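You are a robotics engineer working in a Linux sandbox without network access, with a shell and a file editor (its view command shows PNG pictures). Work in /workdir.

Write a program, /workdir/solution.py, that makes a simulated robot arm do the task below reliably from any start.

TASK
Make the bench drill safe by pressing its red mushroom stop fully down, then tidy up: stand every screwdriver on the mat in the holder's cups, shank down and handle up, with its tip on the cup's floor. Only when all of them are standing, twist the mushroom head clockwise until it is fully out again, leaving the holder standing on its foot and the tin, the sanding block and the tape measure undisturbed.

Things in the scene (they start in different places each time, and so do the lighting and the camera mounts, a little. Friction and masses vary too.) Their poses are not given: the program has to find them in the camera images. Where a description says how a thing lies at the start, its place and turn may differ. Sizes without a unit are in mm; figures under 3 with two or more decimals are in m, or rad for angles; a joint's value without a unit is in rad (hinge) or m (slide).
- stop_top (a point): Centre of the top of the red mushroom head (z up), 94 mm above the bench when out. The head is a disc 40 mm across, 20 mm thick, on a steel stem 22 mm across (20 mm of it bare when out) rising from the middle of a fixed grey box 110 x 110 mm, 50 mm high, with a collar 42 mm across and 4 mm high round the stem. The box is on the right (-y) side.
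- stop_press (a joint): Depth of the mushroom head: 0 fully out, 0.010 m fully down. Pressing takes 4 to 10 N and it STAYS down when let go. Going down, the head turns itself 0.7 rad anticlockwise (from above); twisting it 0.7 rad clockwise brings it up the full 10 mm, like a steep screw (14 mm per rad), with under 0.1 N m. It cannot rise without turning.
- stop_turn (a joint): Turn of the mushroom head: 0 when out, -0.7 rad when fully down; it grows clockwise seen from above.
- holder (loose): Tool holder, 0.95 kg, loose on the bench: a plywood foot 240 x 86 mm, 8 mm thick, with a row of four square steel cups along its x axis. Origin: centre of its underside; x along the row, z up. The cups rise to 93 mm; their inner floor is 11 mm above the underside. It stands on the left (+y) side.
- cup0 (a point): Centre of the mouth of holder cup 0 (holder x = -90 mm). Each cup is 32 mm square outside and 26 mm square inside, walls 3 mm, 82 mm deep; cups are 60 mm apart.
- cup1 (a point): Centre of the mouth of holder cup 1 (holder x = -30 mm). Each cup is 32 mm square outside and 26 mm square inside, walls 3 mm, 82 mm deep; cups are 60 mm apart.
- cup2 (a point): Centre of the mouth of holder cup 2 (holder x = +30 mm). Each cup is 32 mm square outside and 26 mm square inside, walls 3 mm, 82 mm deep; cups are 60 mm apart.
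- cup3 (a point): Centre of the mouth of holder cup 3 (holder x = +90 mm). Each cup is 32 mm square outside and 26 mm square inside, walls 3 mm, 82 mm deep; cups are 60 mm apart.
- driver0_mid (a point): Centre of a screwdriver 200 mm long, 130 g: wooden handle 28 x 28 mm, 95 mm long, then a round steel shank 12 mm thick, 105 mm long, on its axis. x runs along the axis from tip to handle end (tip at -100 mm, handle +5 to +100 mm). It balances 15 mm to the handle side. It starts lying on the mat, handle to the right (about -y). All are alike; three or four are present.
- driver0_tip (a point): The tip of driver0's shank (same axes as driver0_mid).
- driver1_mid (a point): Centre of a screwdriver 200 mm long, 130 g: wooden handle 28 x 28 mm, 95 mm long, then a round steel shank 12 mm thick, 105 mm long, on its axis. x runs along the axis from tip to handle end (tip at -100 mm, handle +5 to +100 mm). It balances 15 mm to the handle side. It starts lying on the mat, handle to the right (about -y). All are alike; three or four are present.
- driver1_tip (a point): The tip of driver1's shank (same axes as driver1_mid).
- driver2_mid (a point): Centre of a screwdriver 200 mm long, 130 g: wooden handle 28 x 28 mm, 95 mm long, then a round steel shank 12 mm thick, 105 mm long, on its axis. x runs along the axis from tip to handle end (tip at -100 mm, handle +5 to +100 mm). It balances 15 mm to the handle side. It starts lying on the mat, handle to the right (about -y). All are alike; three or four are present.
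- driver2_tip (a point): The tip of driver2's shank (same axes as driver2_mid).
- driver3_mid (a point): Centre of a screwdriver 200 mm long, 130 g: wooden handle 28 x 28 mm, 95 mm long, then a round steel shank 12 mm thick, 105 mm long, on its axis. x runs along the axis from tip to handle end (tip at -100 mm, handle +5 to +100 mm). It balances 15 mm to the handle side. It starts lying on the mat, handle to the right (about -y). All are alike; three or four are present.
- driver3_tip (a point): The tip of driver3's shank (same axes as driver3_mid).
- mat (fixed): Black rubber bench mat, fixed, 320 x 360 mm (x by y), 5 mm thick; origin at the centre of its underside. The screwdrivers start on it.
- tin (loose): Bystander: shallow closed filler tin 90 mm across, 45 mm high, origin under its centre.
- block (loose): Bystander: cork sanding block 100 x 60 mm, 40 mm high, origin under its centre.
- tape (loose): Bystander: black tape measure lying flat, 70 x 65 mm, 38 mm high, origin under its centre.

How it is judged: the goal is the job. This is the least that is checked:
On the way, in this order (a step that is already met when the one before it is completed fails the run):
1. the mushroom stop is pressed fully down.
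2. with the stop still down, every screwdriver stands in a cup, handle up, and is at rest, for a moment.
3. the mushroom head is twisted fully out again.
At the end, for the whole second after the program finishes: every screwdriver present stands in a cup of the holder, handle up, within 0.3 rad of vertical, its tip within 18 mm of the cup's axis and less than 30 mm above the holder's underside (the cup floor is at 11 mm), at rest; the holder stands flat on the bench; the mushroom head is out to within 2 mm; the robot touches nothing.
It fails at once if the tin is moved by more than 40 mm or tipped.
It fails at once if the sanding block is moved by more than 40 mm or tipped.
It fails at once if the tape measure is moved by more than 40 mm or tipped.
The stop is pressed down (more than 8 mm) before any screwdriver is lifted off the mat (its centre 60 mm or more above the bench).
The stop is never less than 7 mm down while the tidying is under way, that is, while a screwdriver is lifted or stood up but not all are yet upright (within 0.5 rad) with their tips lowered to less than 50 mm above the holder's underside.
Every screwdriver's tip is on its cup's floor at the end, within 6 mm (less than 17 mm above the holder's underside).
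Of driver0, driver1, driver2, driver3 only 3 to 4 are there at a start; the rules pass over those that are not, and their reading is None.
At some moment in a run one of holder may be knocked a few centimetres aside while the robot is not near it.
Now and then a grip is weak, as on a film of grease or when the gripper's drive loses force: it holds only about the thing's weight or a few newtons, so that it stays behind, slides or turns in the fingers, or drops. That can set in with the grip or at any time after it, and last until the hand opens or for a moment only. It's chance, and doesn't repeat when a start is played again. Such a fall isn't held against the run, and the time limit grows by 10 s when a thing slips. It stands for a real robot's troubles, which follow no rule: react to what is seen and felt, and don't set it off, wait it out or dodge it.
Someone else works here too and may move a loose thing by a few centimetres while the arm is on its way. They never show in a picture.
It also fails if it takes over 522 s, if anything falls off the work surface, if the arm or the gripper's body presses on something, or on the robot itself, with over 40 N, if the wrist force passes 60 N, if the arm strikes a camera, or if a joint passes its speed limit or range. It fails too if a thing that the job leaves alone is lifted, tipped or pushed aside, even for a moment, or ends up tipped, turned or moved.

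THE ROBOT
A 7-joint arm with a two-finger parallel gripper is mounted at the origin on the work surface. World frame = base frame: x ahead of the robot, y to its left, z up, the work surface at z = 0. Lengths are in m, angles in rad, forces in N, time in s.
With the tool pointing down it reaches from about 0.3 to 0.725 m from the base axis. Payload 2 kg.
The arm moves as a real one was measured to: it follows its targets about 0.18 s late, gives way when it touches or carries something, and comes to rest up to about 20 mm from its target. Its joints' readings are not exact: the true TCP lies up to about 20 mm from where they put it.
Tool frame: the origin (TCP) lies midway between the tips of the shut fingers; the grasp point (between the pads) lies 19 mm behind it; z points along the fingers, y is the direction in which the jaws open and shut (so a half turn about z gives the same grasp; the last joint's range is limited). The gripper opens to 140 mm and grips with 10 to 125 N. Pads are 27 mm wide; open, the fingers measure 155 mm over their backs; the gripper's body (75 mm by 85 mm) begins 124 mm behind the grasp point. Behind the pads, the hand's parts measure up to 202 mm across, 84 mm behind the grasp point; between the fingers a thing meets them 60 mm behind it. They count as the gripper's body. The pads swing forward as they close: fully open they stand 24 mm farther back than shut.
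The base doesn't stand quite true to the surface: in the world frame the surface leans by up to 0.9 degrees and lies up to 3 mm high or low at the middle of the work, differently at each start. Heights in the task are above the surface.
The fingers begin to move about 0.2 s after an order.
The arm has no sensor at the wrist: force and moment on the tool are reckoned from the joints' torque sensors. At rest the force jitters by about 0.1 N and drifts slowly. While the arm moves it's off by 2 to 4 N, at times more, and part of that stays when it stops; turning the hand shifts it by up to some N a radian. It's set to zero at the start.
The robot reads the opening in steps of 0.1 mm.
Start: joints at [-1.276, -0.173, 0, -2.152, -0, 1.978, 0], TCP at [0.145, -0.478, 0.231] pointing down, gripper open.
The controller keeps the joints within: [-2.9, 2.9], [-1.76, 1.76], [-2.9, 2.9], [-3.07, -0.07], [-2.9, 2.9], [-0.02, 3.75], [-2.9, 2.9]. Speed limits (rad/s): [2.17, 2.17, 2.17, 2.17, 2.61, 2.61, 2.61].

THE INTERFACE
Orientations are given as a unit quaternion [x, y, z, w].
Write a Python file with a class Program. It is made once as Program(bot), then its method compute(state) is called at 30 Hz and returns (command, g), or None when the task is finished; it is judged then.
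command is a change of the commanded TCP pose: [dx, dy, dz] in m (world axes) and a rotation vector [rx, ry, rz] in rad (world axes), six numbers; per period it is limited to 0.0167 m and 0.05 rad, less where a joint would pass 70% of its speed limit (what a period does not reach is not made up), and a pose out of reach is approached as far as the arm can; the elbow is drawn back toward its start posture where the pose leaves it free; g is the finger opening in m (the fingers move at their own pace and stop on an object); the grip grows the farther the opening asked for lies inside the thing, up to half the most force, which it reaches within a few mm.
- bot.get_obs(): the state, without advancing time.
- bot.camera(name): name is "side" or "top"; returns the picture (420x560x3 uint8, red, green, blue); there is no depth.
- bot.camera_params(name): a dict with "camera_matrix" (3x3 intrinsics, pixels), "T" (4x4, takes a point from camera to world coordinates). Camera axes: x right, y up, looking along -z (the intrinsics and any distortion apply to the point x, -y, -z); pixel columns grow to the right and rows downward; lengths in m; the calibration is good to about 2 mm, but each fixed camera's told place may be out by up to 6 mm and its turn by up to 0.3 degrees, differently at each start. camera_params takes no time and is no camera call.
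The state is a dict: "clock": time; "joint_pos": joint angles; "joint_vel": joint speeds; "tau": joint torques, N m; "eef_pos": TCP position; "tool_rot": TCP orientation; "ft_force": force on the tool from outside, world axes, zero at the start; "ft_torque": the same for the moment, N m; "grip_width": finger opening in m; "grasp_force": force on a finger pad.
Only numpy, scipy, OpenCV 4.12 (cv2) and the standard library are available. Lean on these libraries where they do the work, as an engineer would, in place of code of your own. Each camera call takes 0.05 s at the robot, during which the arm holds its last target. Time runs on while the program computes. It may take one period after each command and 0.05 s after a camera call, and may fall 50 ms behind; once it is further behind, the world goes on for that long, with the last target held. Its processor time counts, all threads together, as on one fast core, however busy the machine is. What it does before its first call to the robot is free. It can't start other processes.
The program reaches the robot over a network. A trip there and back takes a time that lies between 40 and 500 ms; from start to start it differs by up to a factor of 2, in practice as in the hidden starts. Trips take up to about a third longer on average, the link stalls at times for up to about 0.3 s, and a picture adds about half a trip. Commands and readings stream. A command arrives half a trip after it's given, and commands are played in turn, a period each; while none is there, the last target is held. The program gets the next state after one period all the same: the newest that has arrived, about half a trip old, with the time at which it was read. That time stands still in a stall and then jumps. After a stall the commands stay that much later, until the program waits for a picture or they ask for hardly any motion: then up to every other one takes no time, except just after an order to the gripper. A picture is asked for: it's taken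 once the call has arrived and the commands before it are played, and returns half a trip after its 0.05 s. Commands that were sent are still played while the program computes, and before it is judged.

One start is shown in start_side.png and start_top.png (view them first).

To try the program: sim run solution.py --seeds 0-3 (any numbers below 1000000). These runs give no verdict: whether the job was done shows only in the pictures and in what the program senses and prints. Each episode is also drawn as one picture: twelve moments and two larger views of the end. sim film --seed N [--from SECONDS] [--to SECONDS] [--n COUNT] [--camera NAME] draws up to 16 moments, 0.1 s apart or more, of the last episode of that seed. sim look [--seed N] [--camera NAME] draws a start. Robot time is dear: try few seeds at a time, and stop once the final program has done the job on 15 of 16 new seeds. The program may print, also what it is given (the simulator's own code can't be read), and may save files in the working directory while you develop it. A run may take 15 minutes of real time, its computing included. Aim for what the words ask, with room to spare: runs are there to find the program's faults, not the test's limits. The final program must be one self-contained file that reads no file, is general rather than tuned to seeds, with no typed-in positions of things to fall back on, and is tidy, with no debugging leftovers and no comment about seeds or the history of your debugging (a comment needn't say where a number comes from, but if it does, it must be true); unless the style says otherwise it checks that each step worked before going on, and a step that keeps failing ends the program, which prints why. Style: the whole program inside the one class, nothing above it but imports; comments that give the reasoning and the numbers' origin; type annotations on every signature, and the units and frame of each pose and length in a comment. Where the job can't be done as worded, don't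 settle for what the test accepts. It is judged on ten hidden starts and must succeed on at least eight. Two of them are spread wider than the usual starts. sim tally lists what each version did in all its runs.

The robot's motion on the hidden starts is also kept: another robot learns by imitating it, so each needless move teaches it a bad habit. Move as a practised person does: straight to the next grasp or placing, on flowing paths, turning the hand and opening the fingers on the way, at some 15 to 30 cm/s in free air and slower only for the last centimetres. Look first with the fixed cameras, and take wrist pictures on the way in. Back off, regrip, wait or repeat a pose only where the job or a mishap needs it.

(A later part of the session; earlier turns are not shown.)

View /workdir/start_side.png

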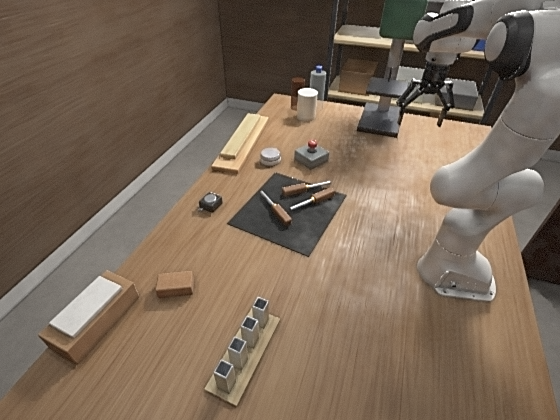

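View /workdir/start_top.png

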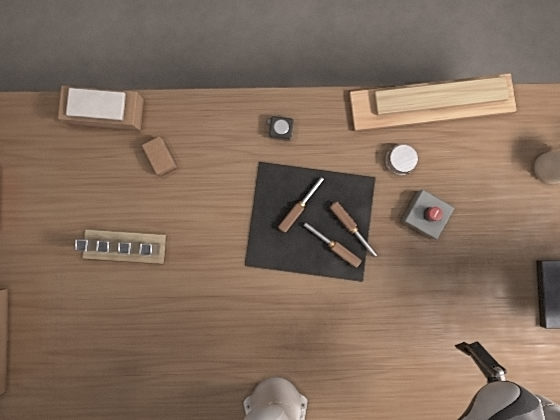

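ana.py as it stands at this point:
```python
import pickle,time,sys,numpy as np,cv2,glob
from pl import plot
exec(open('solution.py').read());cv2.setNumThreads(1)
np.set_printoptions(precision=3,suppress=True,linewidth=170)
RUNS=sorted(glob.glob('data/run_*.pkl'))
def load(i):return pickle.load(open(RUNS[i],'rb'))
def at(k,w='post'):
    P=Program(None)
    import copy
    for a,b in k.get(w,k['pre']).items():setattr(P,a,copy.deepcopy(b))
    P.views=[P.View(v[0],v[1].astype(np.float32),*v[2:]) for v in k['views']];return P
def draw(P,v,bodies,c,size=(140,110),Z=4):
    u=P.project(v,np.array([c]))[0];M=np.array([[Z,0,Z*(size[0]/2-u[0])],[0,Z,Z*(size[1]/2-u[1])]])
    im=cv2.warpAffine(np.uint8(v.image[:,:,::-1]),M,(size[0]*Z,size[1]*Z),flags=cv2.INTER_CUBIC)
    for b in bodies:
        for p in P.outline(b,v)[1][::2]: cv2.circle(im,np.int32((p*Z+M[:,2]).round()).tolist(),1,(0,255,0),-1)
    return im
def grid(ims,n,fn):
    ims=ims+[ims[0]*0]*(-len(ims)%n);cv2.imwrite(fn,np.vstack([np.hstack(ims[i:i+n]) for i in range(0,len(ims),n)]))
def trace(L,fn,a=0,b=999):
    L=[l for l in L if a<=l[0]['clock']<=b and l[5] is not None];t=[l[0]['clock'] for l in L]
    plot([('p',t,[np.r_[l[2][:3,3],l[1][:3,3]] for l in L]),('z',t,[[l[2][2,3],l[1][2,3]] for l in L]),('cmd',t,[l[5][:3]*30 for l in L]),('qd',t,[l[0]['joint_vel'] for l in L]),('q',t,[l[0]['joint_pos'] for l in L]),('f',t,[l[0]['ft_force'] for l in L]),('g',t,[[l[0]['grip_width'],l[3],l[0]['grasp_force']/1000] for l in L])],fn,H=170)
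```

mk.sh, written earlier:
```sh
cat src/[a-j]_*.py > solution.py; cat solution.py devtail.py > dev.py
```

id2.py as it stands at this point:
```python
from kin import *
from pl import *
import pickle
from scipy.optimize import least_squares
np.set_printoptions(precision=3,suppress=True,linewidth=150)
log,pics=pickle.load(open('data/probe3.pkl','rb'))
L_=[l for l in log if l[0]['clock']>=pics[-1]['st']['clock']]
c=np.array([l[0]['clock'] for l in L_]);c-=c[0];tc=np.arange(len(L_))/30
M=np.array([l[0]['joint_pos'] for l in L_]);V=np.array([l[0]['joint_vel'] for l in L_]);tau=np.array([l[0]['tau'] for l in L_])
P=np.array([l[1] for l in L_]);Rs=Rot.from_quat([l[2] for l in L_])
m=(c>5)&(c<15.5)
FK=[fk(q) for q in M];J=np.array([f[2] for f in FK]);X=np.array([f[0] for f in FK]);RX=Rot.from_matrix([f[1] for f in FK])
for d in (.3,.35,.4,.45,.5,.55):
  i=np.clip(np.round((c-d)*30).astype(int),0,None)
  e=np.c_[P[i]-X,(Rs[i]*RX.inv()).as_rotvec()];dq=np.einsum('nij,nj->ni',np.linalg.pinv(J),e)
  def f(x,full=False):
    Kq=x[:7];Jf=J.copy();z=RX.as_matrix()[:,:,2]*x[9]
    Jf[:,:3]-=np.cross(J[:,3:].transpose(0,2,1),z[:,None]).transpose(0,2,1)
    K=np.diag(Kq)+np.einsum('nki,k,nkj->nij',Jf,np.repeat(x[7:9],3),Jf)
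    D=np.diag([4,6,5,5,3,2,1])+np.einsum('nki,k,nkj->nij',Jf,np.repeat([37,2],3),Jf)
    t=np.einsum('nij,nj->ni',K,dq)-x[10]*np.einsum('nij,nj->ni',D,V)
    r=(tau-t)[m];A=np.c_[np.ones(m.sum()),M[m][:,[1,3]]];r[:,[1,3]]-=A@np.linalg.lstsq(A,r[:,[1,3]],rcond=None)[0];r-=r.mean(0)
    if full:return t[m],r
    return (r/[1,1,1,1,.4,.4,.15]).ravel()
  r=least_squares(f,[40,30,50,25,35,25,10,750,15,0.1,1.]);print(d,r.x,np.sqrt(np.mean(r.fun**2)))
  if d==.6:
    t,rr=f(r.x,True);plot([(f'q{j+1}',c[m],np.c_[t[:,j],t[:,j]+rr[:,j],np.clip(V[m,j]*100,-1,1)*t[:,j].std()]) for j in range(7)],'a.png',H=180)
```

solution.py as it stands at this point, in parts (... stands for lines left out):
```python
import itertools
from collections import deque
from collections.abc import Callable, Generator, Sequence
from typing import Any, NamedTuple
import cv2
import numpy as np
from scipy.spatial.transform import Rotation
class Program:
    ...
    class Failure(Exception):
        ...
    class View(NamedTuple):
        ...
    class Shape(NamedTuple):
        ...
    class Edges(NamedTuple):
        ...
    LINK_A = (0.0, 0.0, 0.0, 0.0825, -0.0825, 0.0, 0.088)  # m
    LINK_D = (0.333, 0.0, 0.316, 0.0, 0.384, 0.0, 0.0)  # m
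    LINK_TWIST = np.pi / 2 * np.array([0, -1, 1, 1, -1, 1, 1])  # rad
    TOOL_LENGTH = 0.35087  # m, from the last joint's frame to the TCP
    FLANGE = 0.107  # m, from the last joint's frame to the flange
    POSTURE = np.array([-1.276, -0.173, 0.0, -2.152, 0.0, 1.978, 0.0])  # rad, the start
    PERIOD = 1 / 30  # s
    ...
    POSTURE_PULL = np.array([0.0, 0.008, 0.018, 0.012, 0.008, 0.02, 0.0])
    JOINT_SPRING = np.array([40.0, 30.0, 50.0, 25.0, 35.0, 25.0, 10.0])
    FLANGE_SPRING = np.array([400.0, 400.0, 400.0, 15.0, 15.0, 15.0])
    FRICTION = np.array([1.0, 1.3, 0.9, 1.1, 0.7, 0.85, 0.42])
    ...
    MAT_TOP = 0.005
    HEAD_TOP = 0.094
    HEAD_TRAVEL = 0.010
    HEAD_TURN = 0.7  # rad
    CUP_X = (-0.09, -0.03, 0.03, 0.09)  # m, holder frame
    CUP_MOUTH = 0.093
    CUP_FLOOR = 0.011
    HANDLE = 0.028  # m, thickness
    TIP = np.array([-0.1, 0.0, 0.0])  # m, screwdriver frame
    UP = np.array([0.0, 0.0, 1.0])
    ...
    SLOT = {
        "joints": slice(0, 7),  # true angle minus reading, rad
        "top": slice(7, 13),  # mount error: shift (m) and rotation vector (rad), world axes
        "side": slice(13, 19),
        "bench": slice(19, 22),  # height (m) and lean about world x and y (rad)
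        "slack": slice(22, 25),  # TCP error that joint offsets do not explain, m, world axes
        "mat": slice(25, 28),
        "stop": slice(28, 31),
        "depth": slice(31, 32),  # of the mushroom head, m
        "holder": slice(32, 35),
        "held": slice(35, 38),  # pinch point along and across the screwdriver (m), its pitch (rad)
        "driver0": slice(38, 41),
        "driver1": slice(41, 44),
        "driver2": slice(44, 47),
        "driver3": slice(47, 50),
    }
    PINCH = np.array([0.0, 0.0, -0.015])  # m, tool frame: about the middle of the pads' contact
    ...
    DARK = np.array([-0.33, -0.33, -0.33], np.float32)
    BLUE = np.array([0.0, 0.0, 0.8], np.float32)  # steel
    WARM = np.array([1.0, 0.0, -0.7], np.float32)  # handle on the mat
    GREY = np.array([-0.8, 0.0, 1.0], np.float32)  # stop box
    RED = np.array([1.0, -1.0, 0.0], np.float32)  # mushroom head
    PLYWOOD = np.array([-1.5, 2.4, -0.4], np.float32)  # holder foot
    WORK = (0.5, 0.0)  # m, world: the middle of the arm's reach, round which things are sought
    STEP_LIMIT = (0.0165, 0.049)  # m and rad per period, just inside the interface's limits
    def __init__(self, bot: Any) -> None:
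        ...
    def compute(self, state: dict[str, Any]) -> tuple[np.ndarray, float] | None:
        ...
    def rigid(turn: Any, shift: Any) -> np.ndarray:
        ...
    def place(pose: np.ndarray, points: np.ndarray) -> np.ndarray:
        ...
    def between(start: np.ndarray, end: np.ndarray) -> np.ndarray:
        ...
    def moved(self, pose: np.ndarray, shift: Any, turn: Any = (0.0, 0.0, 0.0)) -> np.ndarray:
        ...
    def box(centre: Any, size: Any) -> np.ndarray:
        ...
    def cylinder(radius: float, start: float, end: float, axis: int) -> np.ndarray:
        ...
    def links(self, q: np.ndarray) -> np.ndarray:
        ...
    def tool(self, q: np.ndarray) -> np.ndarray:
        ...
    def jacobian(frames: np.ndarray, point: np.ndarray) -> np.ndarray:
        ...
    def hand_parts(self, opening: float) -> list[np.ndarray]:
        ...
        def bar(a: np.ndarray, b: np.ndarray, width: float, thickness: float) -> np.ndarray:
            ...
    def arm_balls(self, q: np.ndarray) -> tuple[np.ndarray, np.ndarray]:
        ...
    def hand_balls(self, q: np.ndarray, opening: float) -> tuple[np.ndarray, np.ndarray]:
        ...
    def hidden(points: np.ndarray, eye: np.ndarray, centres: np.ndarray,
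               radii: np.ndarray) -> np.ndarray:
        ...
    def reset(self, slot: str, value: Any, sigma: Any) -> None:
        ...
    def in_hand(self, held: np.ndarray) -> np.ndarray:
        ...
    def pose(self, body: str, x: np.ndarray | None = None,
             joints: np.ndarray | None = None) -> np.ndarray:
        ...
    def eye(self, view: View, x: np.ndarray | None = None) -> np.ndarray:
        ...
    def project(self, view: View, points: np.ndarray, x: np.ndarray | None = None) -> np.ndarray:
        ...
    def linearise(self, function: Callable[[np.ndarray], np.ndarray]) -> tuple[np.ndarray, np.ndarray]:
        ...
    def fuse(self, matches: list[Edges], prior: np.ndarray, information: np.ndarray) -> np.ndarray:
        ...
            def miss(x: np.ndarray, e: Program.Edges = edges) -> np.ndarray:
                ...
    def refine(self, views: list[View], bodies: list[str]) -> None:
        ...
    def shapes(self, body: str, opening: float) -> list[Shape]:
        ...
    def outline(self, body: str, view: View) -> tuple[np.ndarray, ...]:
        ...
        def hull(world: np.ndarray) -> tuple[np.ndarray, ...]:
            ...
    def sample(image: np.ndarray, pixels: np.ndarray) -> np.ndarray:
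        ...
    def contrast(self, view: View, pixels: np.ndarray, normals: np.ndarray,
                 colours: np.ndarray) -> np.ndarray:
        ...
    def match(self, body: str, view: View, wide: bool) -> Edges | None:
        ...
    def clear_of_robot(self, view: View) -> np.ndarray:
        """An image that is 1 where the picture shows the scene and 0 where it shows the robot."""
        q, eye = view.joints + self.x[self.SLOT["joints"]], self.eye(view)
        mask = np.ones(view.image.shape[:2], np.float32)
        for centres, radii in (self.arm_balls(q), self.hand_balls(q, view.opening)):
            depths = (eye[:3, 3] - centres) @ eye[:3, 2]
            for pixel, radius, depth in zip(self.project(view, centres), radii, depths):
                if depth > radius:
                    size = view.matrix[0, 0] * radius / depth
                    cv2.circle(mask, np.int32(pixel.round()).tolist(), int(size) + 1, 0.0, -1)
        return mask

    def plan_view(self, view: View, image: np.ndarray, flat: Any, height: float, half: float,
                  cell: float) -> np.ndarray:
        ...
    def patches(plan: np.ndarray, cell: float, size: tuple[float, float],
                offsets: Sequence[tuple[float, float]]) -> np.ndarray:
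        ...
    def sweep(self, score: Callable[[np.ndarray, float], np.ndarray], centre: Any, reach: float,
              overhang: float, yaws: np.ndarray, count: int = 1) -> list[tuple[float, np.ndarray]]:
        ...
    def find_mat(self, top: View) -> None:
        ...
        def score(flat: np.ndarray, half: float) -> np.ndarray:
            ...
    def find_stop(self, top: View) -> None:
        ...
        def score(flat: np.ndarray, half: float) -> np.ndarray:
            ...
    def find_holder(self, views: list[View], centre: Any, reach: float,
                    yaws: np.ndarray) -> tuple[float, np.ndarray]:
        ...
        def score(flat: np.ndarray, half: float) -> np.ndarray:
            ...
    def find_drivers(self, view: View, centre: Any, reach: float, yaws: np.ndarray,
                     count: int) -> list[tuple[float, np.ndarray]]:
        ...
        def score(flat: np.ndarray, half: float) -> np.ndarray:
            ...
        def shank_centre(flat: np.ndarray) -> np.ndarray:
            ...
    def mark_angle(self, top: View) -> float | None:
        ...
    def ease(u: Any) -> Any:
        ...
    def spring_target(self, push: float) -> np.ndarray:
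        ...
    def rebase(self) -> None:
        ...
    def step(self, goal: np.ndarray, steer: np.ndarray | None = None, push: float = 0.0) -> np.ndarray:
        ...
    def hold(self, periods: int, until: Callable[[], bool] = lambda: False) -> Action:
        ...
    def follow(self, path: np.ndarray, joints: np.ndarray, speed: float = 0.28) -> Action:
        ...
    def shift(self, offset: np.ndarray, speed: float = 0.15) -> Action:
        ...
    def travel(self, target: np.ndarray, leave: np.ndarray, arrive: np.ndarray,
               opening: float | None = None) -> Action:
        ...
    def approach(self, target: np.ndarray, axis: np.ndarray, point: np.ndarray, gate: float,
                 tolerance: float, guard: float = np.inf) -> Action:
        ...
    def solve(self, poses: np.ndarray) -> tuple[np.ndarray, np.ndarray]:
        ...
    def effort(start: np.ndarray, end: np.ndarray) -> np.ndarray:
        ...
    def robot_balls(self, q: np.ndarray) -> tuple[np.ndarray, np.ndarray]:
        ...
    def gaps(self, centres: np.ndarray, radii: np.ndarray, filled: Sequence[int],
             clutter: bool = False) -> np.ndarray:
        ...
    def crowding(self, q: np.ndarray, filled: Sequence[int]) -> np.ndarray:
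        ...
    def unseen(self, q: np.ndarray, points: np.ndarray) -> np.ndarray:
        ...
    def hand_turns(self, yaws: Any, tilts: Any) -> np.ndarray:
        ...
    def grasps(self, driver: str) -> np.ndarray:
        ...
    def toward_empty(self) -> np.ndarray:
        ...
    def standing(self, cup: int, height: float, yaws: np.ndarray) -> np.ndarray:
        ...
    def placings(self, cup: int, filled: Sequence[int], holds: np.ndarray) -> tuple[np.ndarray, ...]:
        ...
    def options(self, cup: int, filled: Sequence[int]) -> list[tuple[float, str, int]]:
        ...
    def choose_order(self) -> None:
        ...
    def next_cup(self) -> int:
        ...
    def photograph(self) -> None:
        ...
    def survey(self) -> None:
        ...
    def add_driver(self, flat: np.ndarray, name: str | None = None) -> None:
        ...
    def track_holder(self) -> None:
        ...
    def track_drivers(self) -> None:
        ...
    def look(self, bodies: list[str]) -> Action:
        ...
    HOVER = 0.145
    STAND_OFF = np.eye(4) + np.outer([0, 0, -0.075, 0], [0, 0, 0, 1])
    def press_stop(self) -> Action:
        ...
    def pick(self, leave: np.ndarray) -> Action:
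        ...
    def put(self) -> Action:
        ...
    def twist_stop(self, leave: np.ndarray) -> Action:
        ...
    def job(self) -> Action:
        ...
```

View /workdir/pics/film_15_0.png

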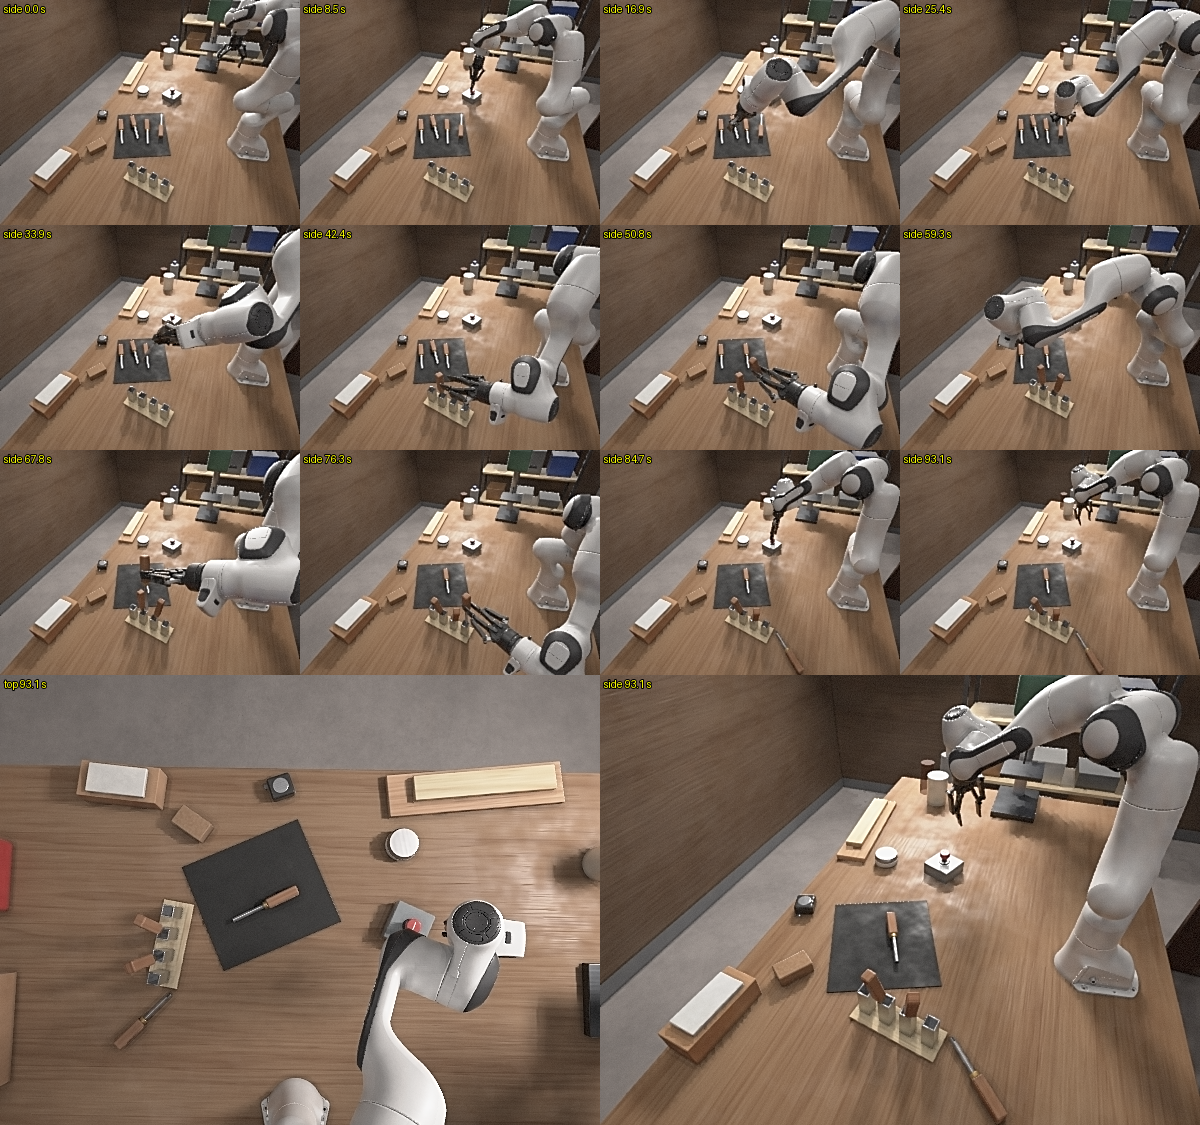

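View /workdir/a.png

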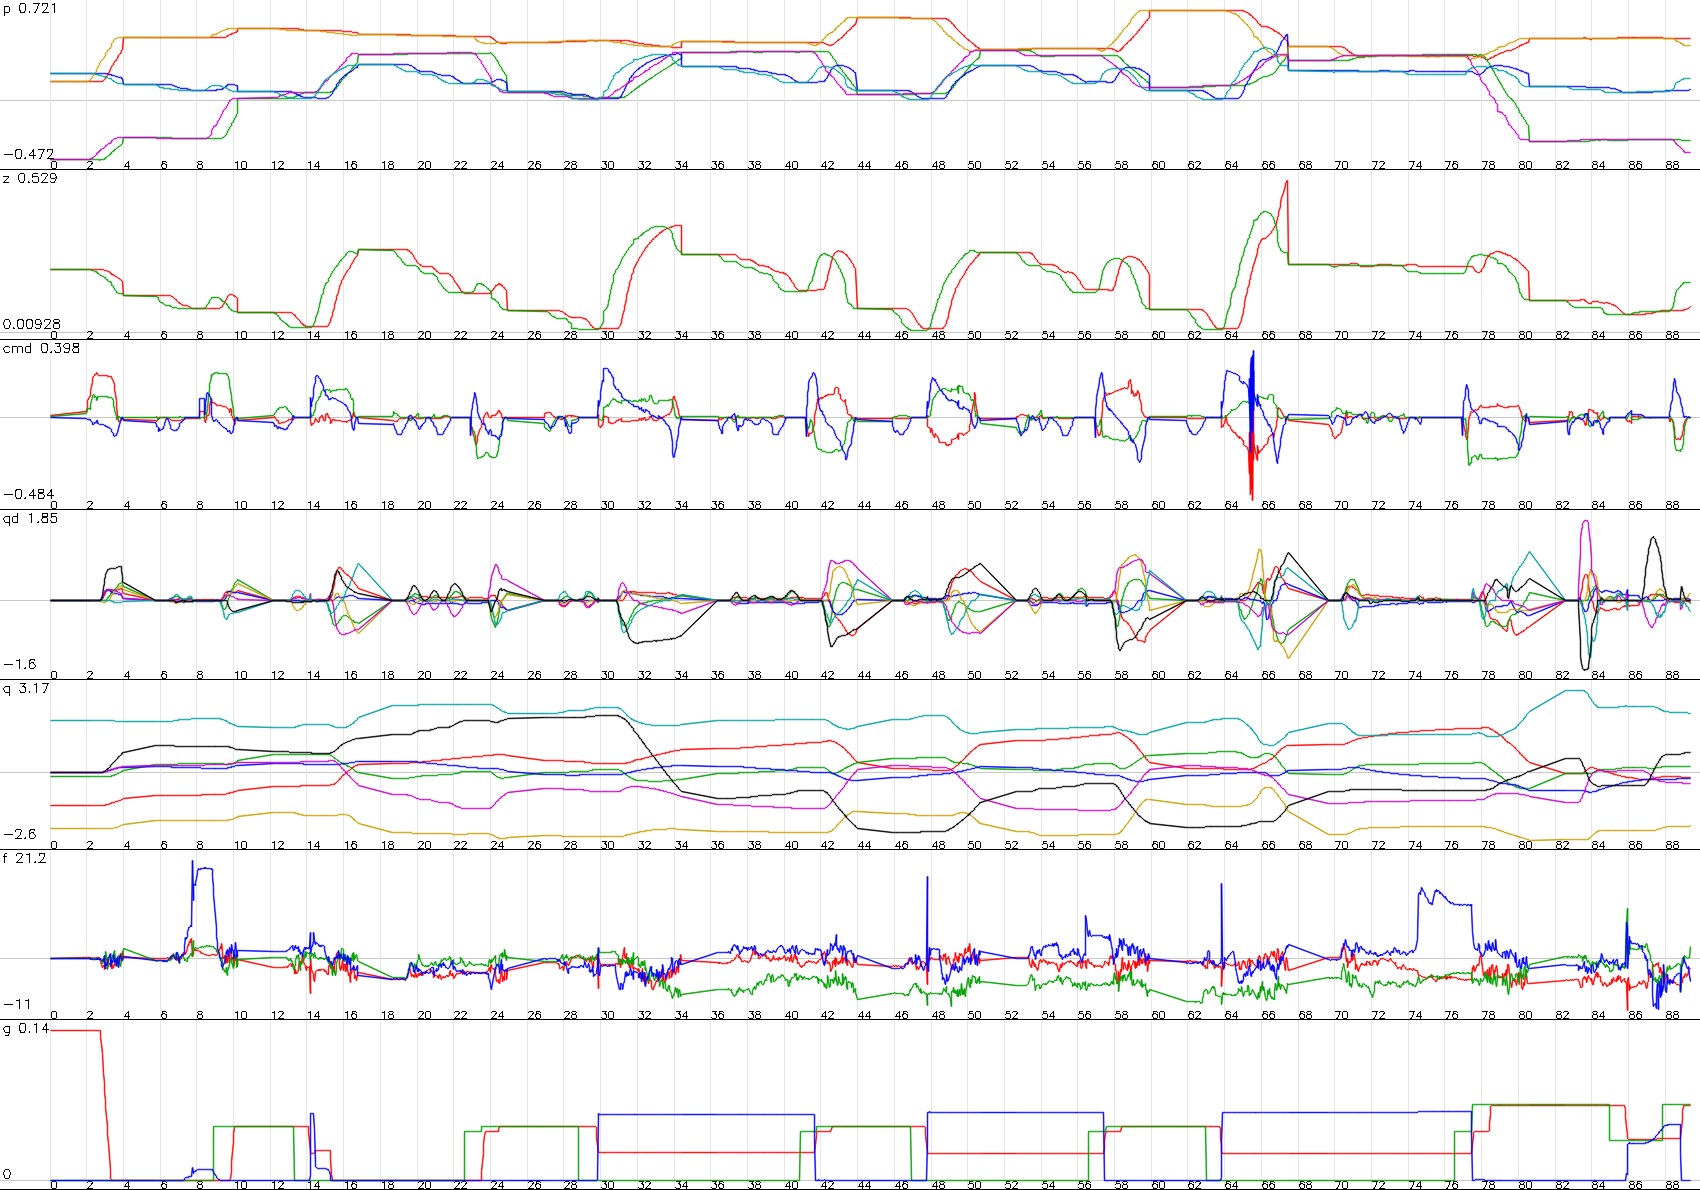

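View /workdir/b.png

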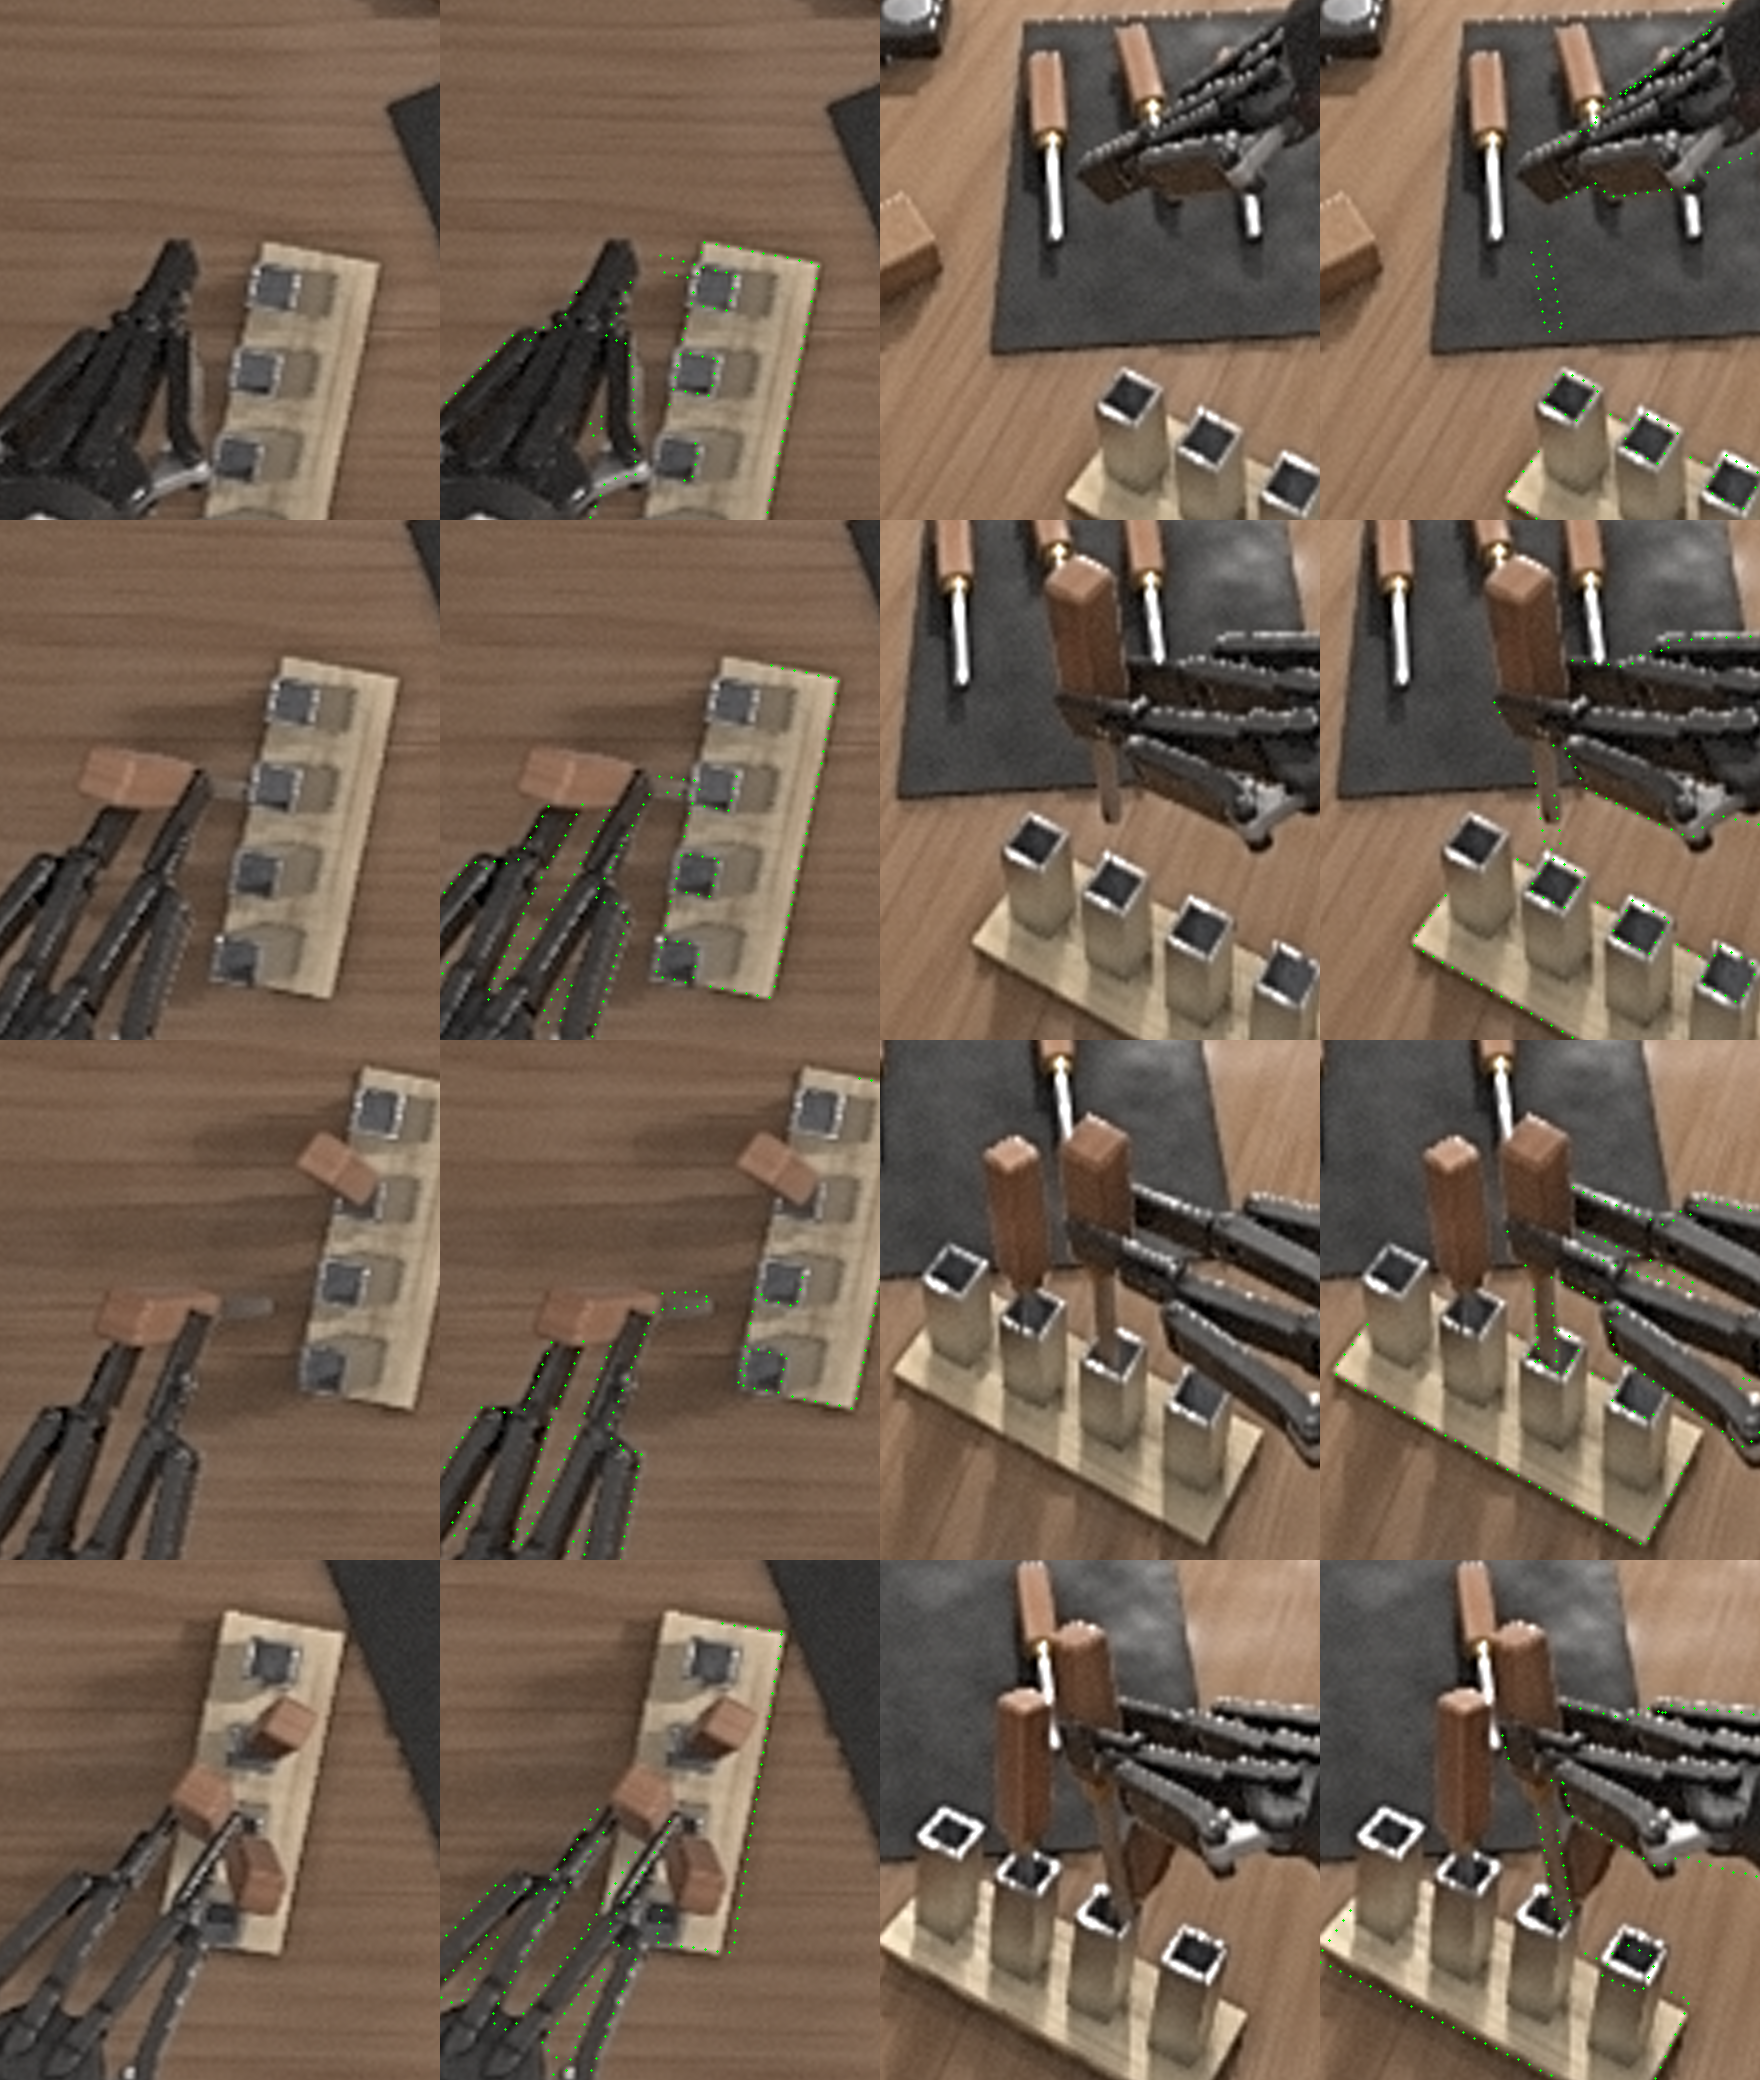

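```bash
cd /workdir; cat > src/f2_fit.py <<'E'
    def evidence(self, poses: np.ndarray, shank: bool = True) -> np.ndarray:
        """How strongly the pictures speak for (+) or against (-) a screwdriver at each pose.

        Both its sides must show as edges, of any colour since steel mirrors its surroundings, and
        the handle must be wooden. What the robot hides counts neither way. One clear view gives 3.
        """
        stations = np.concatenate([np.linspace(-0.094, -0.014, 9), np.linspace(0.012, 0.092, 9)])
        marks = np.vstack([np.outer([*stations, -0.1, 0.005, 0.1], [1, 0, 0]), np.eye(3)[1:] * 0.01 + [0.052, 0, 0]])
        world, total = self.place(poses, marks), np.zeros(len(poses))
        for view in self.views:
            pixels = self.project(view, world).astype(np.float32)
            axis, (tip, neck, butt) = pixels[:, :18], pixels[:, 18:21].transpose(1, 0, 2)
            along = (butt - tip) / (np.linalg.norm(butt - tip, axis=1, keepdims=True) + 1e-6)
            across = along[:, ::-1] * np.float32([1, -1])
            # The handle's section, in pixels per 10 mm, gives the half widths; its corners are round.
            section = pixels[:, 21:] - axis[:, 13:14]
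            wide, long = (np.abs(np.einsum("nij,nj->ni", section, way)) for way in (across, along))
            handle, overhang = (0.95 * s.sum(axis=1) + 0.37 * np.hypot(*s.T) for s in (wide, long))
            depth = (view.mount[:3, 3] - world[:, :18]) @ view.mount[:3, 2]
            half = np.repeat(np.column_stack([0.53 * np.hypot(*wide.T), handle]), 9, axis=1) * depth[:, 13:14] / depth
            normals = np.concatenate([np.repeat(way[:, None], count, axis=1) for way, count in
                                      ((across, 18), (-across, 18), (-along, 1), (along, 1))], axis=1)
            rim = np.concatenate([axis, axis, tip[:, None], butt[:, None]], axis=1)
            rim += normals * np.column_stack([half, half, 0.25 * np.hypot(*long.T), overhang])[..., None]
            inside, outside, core = (self.sample(self.masked[view.name], at)
                                     for at in (rim - 0.9 * normals, rim + 0.9 * normals, axis[:, 9:]))
            seen = np.float32(inside[..., 3] + outside[..., 3] > 1.9)
            bare = np.einsum("nij,nj->ni", neck[:, None] - rim, along) > overhang[:, None] + 1
            seen[:, np.r_[0:9, 18:27, 36]] *= shank & bare[:, np.r_[0:9, 18:27, 36]]
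            drop = (inside - outside)[..., :3] * seen[..., None]
            # Three stations make a stretch: averaging them before taking the size quells the noise.
            count = seen[:, :36].reshape(-1, 2, 6, 3).sum(axis=3)
            size = np.linalg.norm(drop[:, :36].reshape(-1, 2, 6, 3, 3).sum(axis=3), axis=-1) / np.maximum(count, 1)
            edge = size / (size + 20)
            edge = 0.5 * edge + 0.5 * np.minimum(edge, np.where(count[:, ::-1] > 0, edge[:, ::-1], 1))
            ends = np.linalg.norm(drop[:, 36:], axis=-1)
            ends = ends / (ends + 30)
            warmth = (core[..., 0] - core[..., 2]) / (core[..., :3].sum(axis=-1) + 30)
            wooden = np.where(core[..., 3] > 0.9, np.clip((warmth - 0.03) / 0.04, 0, 1), 1).reshape(-1, 3, 3).mean(axis=2)
            edge[:, :, 3:] *= wooden[:, None]
            ends[:, 1] *= wooden[:, 2]
            # Bare bench gives about 0.25 from its grain, a faint true edge 0.5, a clear one 0.8.
            total += (np.sum((edge - 0.38) * count, axis=(1, 2)) + 2.5 * np.sum((ends - 0.38) * seen[:, 36:], axis=1)) / 6
        return total

    def fit_driver(self, poses: Callable[[np.ndarray], np.ndarray], guess: np.ndarray, reach: Any, step: Any,
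                   allowed: Callable[[np.ndarray], np.ndarray] | None = None,
                   shank: bool = True) -> tuple[float, np.ndarray]:
        """The best evidence and its parameters, on a grid round a guess that is then made finer.

        poses turns a batch of parameters into screwdriver poses. A slight pull toward the guess
        settles what the pictures leave open.
        """
        best, step = guess, np.array(step, float)
        counts = np.round(np.array(reach) / step)
        for _ in range(4):
            grid = np.meshgrid(*(np.arange(-n, n + 1) for n in counts), indexing="ij")
            trials = best + np.stack(grid, axis=-1).reshape(-1, len(guess)) * step
            if allowed is not None and allowed(trials).any():
                trials = trials[allowed(trials)]
            scores = self.evidence(poses(trials), shank)
            index = np.argmax(scores - 0.25 * np.sum(((trials - guess) / np.maximum(reach, 1e-6)) ** 2, axis=1))
            best, step, counts = trials[index], step / 2, np.minimum(counts, 1)
        return scores[index], best

    def lying(self, flat: np.ndarray) -> np.ndarray:
        """Pose(s) of a lying screwdriver from (x, y, yaw, height of its centre, pitch), bench frame."""
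        turned = self.rigid(flat[..., 2:3] * self.UP, flat[..., [0, 1, 3]])
        return self.pose("bench") @ turned @ self.rigid(flat[..., 4:] * [0, 1, 0], 0.0)

    def leaning(self, cup: int, lean: np.ndarray) -> np.ndarray:
        """Poses of a screwdriver let go in a cup, from its lean about holder x and y and its roll (rad)."""
        middle = self.rigid(lean * [1, 1, 0], (self.CUP_X[cup], 0, 0.052))
        upright = self.rigid(lean * self.UP, (0, 0, 0.059)) @ self.rigid((0, -np.pi / 2, 0), 0.0)
        return self.pose("holder") @ middle @ upright

E
python3 - <<'E'
s=open('src/f_search.py').read()
a=s.index("        for centres, radii in (self.arm_balls(q), self.hand");b=s.index("        return mask")
s=s[:a]+'''        centres, radii = self.arm_balls(q)
        for pixel, radius, depth in zip(self.project(view, centres), radii, (eye[:3, 3] - centres) @ eye[:3, 2]):
            if depth > radius:
                cv2.circle(mask, np.int32(pixel.round()).tolist(), int(view.matrix[0, 0] * radius / depth) + 1, 0.0, -1)
        hand = self.pose("hand", joints=view.joints)
        for part in self.hand_parts(view.opening) + [self.box((0, 0, -0.175), (0.03, 0.14, 0.03))]:
            outline = cv2.convexHull(np.int32(self.project(view, self.place(hand, part)).round()))
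            cv2.fillConvexPoly(mask, outline, 0.0)
            cv2.polylines(mask, [outline], True, 0.0, 2)
'''+s[b:]
open('src/f_search.py','w').write(s)
E
echo 'cat $(ls src/[a-j]*.py | LC_ALL=C sort) > solution.py; cat solution.py devtail.py > dev.py' > mk.sh; mv src/f_search.py src/f1_search.py; sh mk.sh
cat >> ana.py <<'E'
def prep(P):P.masked={v.name:np.dstack([v.image,P.clear_of_robot(v)]) for v in P.views}
def drawd(P,v,Ts,c,size=(110,120),Z=4):
    im=draw(P,v,[],c,size,Z);u=P.project(v,np.array([c]))[0];o=Z*(np.array(size)/2-u)
    for T,col in Ts:
        for part in (P.box((.0525,0,0),(.095,.03,.03)),P.cylinder(.008,-.1,.005,0)):
            cv2.polylines(im,[cv2.convexHull(np.int32(P.project(v,P.place(T,part))*Z+o))],True,col,1)
    return im
E
cat > t3.py <<'E'
from ana import *
L,K=load(0);ims=[]
for i in (3,5,7,9):
    P=at(K[i]);prep(P);h=P.x[35:38];H=P.pose('hand');f=lambda p:H@P.in_hand(p);t=time.time()
    a=P.fit_driver(f,h,(.006,.004,.04),(.003,.002,.02));t1=time.time()
    b=P.fit_driver(f,np.array([.055,0,h[2]]),(.045,.016,1.3),(.009,.004,.04))
    print('held',i,h,P.evidence(f(h[None])),a,b,t1-t,time.time()-t1)
    if i>3:ims+=[drawd(P,v,[(f(h),(0,0,255)),(f(b[1]),(0,255,0))],f(h)[:3,3]-[0,0,.02]) for v in P.views]
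P0=at(K[0]);fl={d:np.r_[P0.x[P0.SLOT[d]],.019,0] for d in P0.rest}
for i in range(12):
    P=at(K[i]);prep(P);o=''
    for d,f in fl.items():
        a=P.fit_driver(P.lying,f,(.004,.004,.03,0,0),(.002,.002,.03,1,1));o+=f' {a[0]:5.2f} {((a[1]-f)[:3]*1e3).round(0)}'
    print(i,o,'| cups',np.array([P.fit_driver(lambda l:P.leaning(c,l),np.zeros(3),(.24,.24,.52),(.04,.04,.52),shank=False)[0] for c in range(4)]))
    if i==4:ims+=[drawd(P,v,[(P.pose(d),(0,0,255)) for d in P.rest],(.45,0,0.02)) for v in P.views]
for v in P.views:
    for val,f in P.find_drivers(v,(.4,.2),.4,np.arange(0,6.28,.07),4):
        print(v.name,round(val,2),f,P.fit_driver(P.lying,np.r_[f,.016,0],(.006,.006,.06,0,0),(.003,.003,.03,1,1)))
grid(ims,4,'a.png')
E
python3 t3.py
```

View /workdir/a.png

```text
held 3 [ 0.038 -0.014  0.753] [-1.595] (np.float64(-1.092002846300602), array([ 0.038, -0.012,  0.773])) (np.float64(-0.22902315855026245), array([0.053, 0.01 , 0.963])) 0.015155315399169922 0.26144862174987793
held 5 [0.04  0.009 2.697] [0.426] (np.float64(1.8450519442558289), array([0.043, 0.006, 2.695])) (np.float64(1.7971484065055847), array([0.047, 0.007, 2.702])) 0.016170024871826172 0.24270200729370117
held 7 [0.034 0.011 2.994] [0.688] (np.float64(1.0340831279754639), array([0.039, 0.011, 3.011])) (np.float64(1.3992192689329386), array([0.042, 0.007, 2.989])) 0.014416933059692383 0.2377312183380127
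held 9 [0.034 0.011 2.992] [0.785] (np.float64(1.5118107572197914), array([0.038, 0.012, 3.002])) (np.float64(1.5132062286138535), array([0.038, 0.013, 3.007])) 0.014948129653930664 0.26390647888183594
0   6.69 [ 1. -2.  0.]  6.75 [0. 0. 0.]  6.68 [ 0. -1. -8.]  6.36 [ 0. -1.  0.] | cups [-0.807 -0.032 -0.573 -0.765]
1   6.50 [ 1. -0.  0.]  6.79 [ 1. -0.  0.]  6.72 [ 1. -1. -4.]  6.39 [ 1. -1.  0.] | cups [-0.798  0.055 -0.421 -0.455]
2   6.00 [ 2. -1.  0.]  6.68 [ 2. -1.  0.]  6.46 [ 2. -2.  0.]  6.05 [ 2. -2.  0.] | cups [-0.757  0.014 -0.137 -0.398]
3   3.53 [ 3. -2. 34.]  6.73 [ 1. -1.  4.]  4.68 [ 1. -1. -7.]  3.90 [ 1. -2.  0.] | cups [-0.598  0.479 -0.047 -0.223]
4   5.72 [ 5. -3. 34.]  6.71 [ 1. -1.  0.]  6.66 [ 1. -2. -4.]  4.94 [ 1. -1.  0.] | cups [-0.675 -0.166  0.303 -0.85 ]
5   5.52 [ 3. -1. 34.]  6.74 [ 1. -1.  4.]  4.57 [  2.  -2. -11.] -3.51 [-1.  3.  0.] | cups [0.111 1.052 0.416 0.036]
6   2.91 [ 3. -1. 30.]  3.75 [ 1. -0.  4.]  3.40 [ 1. -2. -8.] -2.33 [-1.  2.  4.] | cups [-0.271  1.69  -0.237 -0.198]
7   5.47 [ 3. -1. 34.]  6.74 [ 1. -1.  4.] -4.37 [1. 0. 0.] -3.93 [-0. -1.  0.] | cups [ 0.187  1.166  0.599 -0.066]
8   4.31 [ 5. -3. 34.]  3.49 [ 1. -1.  4.] -2.11 [2. 3. 4.] -2.31 [-3.  3. -8.] | cups [-0.115  0.796  1.819 -0.535]
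9   5.35 [ 2. -3. 41.] -4.48 [-1.  1. -8.] -4.37 [-0.  2. -4.] -3.46 [0. 4. 0.] | cups [-0.672  0.369  1.416  0.064]
10   6.28 [ 4. -1. 38.] -4.38 [ 2.  1. -8.] -4.23 [ 1. -2.  8.] -3.83 [ 0. -1. -7.] | cups [ 0.019  1.756  2.28  -0.597]
11   6.29 [ 4. -1. 38.] -4.40 [ 1. -1. -8.] -4.34 [-2. -1.  8.] -3.63 [-1.  3.  4.] | cups [ 0.093  1.765  1.417 -0.808]
top 1.04 [0.55 0.09 5.18] (np.float64(6.596954345703125), array([0.553, 0.086, 5.165, 0.016, 0.   ]))
top 0.77 [0.222 0.423 2.38 ] (np.float64(2.973219394683838), array([0.227, 0.421, 2.369, 0.016, 0.   ]))
top 0.33 [0.555 0.393 1.47 ] (np.float64(0.9662931663915515), array([0.555, 0.391, 1.47 , 0.016, 0.   ]))
top 0.32 [0.46  0.359 3.01 ] (np.float64(0.7030549570918083), array([0.46 , 0.354, 3.029, 0.016, 0.   ]))
side 1.07 [0.554 0.082 5.18 ] (np.float64(6.485833644866943), array([0.554, 0.082, 5.169, 0.016, 0.   ]))
side 0.94 [0.227 0.419 2.38 ] (np.float64(2.9593162536621094), array([0.228, 0.42 , 2.369, 0.016, 0.   ]))
side 0.47 [0.561 0.055 5.04 ] (np.float64(3.888641834259033), array([0.565, 0.059, 5.126, 0.016, 0.   ]))
side 0.37 [ 0.584 -0.08   0.49 ] (np.float64(-1.0768188834190369), array([ 0.586, -0.085,  0.46 ,  0.016,  0.   ]))
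```

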